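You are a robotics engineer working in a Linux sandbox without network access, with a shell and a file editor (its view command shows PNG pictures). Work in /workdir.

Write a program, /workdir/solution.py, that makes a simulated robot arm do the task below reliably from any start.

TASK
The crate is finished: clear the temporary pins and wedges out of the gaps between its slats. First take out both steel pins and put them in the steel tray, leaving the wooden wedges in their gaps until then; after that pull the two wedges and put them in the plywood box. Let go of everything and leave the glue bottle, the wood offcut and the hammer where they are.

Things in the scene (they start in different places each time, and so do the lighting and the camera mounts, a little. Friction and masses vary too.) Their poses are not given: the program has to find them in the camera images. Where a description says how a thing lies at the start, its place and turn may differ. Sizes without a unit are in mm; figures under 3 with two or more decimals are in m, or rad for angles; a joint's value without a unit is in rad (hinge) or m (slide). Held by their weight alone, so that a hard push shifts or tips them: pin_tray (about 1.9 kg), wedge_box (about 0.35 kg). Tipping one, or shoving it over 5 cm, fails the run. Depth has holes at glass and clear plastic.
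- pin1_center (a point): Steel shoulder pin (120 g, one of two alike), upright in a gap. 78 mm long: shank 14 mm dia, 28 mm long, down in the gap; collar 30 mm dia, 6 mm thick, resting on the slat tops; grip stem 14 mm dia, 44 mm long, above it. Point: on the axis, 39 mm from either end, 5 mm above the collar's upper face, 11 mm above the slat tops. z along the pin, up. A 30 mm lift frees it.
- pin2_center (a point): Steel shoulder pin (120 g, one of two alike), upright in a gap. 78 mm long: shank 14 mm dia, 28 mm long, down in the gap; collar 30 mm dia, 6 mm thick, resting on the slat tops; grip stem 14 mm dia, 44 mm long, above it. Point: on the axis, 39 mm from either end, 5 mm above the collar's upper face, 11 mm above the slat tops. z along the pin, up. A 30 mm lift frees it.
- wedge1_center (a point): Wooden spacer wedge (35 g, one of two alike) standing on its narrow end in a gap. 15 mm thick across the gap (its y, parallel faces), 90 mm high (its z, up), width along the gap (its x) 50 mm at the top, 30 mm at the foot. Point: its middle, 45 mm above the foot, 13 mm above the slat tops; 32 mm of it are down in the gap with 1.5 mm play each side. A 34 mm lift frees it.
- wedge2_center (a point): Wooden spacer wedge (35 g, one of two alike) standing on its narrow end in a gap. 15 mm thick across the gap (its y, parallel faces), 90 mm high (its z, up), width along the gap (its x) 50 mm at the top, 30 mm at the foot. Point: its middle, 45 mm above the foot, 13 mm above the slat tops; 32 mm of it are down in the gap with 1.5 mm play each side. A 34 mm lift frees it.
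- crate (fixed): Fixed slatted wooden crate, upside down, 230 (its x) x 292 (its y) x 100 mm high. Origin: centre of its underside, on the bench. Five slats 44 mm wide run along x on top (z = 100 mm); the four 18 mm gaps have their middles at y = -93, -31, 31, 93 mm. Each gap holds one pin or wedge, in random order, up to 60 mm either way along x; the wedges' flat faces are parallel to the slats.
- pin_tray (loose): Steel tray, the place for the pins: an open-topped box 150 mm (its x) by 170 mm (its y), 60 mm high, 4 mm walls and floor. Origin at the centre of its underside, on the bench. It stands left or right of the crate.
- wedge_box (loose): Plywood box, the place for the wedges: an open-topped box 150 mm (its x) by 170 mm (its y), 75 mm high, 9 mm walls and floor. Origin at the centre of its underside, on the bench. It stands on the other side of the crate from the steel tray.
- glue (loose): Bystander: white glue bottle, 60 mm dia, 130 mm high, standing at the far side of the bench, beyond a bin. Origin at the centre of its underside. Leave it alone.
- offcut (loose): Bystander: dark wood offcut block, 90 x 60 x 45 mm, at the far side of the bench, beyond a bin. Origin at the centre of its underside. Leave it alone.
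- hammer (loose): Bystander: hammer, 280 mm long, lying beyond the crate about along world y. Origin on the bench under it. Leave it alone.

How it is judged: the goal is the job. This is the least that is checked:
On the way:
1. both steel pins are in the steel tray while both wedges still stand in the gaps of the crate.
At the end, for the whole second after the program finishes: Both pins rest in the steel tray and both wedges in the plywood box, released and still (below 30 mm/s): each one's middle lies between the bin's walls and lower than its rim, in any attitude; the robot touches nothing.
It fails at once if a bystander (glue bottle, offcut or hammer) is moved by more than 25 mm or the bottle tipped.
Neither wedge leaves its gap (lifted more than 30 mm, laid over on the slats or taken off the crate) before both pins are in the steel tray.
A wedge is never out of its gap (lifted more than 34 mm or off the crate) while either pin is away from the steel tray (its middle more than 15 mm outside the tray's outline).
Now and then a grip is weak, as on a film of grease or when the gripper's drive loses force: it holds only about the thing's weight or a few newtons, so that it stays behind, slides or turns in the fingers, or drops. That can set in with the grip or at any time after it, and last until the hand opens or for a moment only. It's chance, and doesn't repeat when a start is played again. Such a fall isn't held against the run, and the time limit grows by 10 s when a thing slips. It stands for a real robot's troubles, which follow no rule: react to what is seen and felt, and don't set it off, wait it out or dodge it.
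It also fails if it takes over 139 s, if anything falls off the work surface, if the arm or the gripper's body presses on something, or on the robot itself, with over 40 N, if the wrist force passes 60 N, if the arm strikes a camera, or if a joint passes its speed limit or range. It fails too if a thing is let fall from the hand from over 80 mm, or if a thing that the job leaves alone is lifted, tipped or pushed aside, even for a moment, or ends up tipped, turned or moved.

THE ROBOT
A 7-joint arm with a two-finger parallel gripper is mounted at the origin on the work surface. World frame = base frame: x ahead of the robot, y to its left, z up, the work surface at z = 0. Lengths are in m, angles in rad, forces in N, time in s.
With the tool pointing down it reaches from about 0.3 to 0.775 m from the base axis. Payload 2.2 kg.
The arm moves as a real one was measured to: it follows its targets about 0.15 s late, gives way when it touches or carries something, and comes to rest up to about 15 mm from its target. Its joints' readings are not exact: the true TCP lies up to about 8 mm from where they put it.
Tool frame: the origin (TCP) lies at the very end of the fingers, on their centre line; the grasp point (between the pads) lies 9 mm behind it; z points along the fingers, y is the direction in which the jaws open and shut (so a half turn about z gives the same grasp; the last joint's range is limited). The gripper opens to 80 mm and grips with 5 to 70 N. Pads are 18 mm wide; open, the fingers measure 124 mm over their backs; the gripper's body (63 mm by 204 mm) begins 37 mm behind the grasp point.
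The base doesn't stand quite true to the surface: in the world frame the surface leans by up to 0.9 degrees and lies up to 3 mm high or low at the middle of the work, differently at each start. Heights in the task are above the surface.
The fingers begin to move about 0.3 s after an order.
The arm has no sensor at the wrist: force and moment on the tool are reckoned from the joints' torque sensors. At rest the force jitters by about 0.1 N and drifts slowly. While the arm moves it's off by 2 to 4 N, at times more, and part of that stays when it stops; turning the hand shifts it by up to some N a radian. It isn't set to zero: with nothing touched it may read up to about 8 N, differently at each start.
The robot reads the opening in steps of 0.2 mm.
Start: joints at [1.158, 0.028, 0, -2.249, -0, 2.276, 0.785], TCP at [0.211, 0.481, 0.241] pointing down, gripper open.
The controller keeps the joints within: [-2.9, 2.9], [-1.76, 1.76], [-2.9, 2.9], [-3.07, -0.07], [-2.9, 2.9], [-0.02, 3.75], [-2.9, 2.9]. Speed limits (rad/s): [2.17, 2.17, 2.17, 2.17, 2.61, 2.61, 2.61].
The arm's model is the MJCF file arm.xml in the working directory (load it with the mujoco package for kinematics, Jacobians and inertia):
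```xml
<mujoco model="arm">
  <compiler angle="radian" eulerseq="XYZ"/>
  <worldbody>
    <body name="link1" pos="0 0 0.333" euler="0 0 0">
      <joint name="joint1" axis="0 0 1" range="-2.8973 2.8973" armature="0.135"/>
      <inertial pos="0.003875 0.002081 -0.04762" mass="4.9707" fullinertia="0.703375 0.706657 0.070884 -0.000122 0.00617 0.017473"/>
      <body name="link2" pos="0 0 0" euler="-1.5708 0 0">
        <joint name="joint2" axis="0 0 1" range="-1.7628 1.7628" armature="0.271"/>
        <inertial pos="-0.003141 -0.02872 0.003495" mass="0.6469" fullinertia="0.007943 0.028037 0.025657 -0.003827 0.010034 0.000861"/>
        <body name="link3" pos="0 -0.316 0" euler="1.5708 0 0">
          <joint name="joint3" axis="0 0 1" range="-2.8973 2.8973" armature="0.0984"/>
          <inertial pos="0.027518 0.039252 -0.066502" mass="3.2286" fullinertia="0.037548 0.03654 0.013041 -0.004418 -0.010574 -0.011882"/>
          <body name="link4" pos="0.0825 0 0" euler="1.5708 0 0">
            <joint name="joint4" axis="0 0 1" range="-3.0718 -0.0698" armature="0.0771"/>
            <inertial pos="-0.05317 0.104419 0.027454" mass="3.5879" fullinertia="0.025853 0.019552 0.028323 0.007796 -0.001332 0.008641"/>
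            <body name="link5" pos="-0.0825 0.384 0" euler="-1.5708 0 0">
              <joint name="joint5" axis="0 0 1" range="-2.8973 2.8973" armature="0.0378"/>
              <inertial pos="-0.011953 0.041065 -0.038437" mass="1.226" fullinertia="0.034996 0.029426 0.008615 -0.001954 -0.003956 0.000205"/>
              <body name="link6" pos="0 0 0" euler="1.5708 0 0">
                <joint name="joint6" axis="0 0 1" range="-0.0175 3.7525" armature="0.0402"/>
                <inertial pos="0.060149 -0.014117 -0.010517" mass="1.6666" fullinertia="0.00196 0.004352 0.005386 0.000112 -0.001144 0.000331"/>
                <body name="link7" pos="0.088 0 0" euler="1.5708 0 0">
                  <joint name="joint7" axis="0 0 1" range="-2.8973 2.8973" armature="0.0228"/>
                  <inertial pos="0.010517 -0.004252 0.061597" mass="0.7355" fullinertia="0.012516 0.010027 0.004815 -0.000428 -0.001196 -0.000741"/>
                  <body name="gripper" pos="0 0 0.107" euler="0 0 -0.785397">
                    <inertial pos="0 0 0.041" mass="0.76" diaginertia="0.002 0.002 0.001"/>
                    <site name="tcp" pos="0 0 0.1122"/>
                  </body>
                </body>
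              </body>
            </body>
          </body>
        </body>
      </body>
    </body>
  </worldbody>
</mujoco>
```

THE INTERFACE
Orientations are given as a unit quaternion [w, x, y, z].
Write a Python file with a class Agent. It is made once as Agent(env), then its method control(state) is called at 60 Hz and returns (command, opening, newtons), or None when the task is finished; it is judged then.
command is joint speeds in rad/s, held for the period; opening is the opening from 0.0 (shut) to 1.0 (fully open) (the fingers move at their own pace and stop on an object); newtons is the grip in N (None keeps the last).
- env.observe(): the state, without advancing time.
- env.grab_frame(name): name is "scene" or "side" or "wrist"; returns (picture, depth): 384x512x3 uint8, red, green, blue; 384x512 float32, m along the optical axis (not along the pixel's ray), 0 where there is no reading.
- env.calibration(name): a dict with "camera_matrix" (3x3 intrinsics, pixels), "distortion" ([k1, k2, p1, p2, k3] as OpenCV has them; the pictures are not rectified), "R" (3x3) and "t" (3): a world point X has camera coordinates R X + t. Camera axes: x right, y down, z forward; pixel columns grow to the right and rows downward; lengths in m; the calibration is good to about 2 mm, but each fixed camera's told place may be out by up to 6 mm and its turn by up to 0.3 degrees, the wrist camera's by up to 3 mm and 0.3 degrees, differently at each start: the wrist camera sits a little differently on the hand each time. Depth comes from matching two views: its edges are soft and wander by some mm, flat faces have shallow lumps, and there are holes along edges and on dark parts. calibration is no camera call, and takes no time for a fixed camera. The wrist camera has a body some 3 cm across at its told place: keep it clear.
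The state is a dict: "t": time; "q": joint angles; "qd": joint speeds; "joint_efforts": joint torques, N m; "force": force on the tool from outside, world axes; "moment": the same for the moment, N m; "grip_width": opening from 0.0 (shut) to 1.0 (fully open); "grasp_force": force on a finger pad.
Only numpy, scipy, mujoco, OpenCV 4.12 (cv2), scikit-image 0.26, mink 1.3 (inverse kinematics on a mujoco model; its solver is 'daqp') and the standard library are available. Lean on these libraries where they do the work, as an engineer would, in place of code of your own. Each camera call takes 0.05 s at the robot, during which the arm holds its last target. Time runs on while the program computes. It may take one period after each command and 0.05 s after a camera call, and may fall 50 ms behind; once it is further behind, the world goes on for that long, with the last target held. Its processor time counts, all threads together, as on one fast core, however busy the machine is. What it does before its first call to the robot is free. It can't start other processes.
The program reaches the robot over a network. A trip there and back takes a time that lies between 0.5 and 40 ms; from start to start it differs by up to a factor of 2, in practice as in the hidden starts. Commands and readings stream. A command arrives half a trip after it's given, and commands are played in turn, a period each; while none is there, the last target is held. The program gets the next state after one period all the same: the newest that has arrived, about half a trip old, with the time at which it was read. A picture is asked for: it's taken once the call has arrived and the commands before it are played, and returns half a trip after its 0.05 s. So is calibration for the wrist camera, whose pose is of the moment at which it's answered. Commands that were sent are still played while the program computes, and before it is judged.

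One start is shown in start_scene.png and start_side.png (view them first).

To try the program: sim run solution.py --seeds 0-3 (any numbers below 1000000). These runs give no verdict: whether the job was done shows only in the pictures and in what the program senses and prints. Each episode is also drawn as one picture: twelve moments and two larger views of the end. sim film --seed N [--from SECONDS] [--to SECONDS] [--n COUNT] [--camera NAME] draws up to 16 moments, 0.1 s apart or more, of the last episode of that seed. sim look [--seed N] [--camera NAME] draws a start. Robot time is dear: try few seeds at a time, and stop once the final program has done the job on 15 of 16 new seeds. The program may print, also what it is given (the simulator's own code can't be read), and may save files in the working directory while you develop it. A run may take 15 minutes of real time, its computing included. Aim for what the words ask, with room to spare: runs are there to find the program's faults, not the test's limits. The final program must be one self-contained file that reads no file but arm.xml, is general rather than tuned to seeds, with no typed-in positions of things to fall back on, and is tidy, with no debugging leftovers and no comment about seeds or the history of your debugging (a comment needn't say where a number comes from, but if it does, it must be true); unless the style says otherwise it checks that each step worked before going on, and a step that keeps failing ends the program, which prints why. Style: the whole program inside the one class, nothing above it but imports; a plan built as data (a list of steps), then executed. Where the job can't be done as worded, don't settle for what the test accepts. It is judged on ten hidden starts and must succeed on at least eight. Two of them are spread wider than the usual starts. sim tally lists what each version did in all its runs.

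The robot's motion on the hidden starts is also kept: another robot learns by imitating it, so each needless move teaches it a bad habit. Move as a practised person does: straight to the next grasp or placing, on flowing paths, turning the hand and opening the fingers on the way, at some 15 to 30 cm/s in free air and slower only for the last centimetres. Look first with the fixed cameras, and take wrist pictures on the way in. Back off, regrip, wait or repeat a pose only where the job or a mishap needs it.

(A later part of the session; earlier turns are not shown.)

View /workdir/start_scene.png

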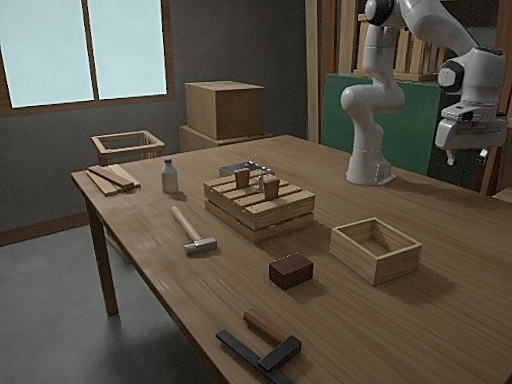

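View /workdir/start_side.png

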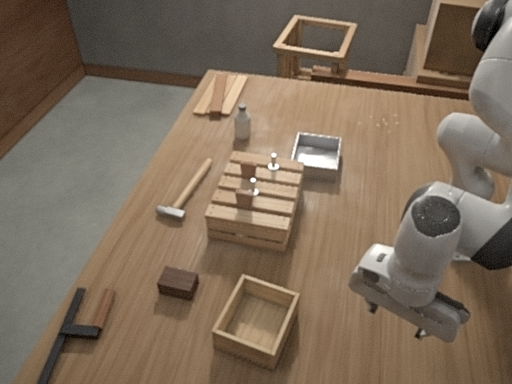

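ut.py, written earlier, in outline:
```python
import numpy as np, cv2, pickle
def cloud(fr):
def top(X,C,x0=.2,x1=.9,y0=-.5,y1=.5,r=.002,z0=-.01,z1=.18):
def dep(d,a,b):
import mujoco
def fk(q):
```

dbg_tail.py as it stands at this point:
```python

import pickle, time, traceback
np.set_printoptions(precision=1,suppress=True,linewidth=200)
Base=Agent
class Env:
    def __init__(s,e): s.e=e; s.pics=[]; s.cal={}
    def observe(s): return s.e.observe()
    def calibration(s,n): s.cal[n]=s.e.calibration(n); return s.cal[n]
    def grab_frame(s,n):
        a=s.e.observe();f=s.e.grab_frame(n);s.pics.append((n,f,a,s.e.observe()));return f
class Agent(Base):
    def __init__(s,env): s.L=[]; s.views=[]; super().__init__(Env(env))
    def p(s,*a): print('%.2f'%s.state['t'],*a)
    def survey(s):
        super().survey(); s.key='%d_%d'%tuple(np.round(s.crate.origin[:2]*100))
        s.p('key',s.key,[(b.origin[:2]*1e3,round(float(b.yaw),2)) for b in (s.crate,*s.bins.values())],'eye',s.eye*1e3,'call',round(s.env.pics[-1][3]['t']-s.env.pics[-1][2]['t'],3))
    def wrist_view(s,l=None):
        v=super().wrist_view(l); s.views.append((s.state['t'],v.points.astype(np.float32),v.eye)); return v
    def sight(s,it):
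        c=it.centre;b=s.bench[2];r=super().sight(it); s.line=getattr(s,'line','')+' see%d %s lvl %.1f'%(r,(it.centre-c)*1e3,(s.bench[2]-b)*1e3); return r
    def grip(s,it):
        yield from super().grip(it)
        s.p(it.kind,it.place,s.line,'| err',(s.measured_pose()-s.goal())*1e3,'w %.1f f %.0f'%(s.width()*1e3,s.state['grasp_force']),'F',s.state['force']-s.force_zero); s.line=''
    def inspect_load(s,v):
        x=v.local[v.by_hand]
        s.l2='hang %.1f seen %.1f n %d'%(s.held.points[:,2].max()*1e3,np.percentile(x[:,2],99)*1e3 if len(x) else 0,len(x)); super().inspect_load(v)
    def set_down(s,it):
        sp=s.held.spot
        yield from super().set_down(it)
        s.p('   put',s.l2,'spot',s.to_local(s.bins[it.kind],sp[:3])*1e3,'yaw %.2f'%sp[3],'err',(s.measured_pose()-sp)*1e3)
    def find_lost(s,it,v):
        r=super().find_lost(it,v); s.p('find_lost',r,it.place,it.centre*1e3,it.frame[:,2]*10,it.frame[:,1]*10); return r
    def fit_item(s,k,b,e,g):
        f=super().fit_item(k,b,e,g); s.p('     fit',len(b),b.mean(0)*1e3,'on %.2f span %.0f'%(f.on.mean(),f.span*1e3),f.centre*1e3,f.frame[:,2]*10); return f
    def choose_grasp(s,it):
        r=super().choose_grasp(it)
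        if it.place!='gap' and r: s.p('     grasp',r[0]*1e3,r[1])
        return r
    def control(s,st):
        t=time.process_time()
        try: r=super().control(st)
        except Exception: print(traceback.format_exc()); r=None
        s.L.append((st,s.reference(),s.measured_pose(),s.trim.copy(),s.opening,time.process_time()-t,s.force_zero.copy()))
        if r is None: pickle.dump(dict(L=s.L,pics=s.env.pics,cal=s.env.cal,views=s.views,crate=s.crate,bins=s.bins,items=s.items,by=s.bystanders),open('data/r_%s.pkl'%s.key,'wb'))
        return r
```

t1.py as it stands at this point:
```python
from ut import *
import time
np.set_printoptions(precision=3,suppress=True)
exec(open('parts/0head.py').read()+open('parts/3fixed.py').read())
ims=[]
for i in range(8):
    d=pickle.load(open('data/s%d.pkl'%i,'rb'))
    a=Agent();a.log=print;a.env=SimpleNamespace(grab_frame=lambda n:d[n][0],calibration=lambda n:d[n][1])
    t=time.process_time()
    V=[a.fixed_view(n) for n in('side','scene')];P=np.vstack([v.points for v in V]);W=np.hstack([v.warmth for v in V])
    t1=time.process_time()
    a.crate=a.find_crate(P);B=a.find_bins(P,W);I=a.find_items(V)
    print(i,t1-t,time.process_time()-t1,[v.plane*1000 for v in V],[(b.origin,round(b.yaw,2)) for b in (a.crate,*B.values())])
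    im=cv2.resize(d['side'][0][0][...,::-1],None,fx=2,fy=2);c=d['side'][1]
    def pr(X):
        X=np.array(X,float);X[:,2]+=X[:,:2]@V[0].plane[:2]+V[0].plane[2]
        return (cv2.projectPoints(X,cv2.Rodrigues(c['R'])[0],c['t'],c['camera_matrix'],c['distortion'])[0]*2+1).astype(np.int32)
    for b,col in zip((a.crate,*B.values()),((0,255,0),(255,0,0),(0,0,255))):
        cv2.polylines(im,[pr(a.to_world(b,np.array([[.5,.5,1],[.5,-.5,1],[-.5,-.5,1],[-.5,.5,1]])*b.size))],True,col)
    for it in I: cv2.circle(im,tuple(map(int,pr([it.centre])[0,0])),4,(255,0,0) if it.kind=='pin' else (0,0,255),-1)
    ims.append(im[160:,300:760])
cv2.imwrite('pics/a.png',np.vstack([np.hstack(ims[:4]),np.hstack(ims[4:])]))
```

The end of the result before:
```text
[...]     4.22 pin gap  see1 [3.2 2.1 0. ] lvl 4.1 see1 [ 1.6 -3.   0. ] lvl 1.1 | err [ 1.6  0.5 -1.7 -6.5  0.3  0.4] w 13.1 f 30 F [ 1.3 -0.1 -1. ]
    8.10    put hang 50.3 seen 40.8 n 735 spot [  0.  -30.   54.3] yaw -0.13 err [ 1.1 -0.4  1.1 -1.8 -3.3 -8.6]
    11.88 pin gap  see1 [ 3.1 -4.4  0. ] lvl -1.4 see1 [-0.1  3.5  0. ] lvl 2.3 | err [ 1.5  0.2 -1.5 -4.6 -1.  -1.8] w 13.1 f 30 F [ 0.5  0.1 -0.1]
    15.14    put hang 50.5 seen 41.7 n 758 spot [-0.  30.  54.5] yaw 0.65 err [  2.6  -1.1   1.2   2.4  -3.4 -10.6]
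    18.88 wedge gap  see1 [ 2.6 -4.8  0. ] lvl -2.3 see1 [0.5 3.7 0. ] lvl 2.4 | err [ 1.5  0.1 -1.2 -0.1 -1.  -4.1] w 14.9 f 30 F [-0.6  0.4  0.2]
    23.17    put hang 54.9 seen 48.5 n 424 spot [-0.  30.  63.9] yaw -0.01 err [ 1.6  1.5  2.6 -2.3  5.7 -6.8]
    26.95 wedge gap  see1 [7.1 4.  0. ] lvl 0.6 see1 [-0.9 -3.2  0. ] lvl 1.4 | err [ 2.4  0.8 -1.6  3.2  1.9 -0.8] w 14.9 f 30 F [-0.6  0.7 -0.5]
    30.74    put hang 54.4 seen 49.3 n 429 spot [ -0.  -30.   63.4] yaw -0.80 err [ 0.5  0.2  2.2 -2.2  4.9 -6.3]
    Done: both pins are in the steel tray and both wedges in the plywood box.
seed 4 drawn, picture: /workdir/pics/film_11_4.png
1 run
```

View /workdir/pics/film_11_4.png

```bash
cd /workdir; cat > show.py <<'E'
from ut import *
import sys
d=pickle.load(open('data/r_%s.pkl'%sys.argv[1],'rb'));a,b=(map(float,sys.argv[2:4])) if len(sys.argv)>2 else (0,999)
L=[l for l in d['L'][1:] if a<l[0]['t']<b]
t=np.array([l[0]['t'] for l in L]);r=np.array([l[1] for l in L]);m=np.array([l[2] for l in L])
v=np.r_[np.zeros((4,3)),(m[4:,:3]-m[:-4,:3])/(t[4:]-t[:-4])[:,None]]
cv2.imwrite('pics/a.png',np.vstack([plot(t,np.c_[r[:,2],m[:,2]],'z'),plot(t,np.c_[v,np.linalg.norm(v,axis=1)],'v'),plot(t,[l[3][:3]*1e3 for l in L],'trim',H=120),plot(t,[l[0]['force']-l[6] for l in L],'F'),plot(t,[[l[0]['grip_width']*80,l[0]['grasp_force'],l[4]*1e3] for l in L],'grip',H=150),plot(t,[l[5]*1e3 for l in L],'cpu',H=120)]))
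P=[p for p in d['pics'][3:] if a<p[2]['t']<b][:20]
ims=[cv2.putText(p[1][0][...,::-1].copy(),'%.1f'%p[2]['t'],(5,25),0,.9,(0,255,0),2) for p in P];ims+=[ims[0]*0]*(-len(ims)%4)
cv2.imwrite('pics/b.png',cv2.resize(np.vstack([np.hstack(ims[i:i+4]) for i in range(0,len(ims),4)]),None,fx=.65,fy=.65,interpolation=cv2.INTER_AREA))
E
python show.py 46_10
```

View /workdir/pics/a.png

View /workdir/pics/b.png

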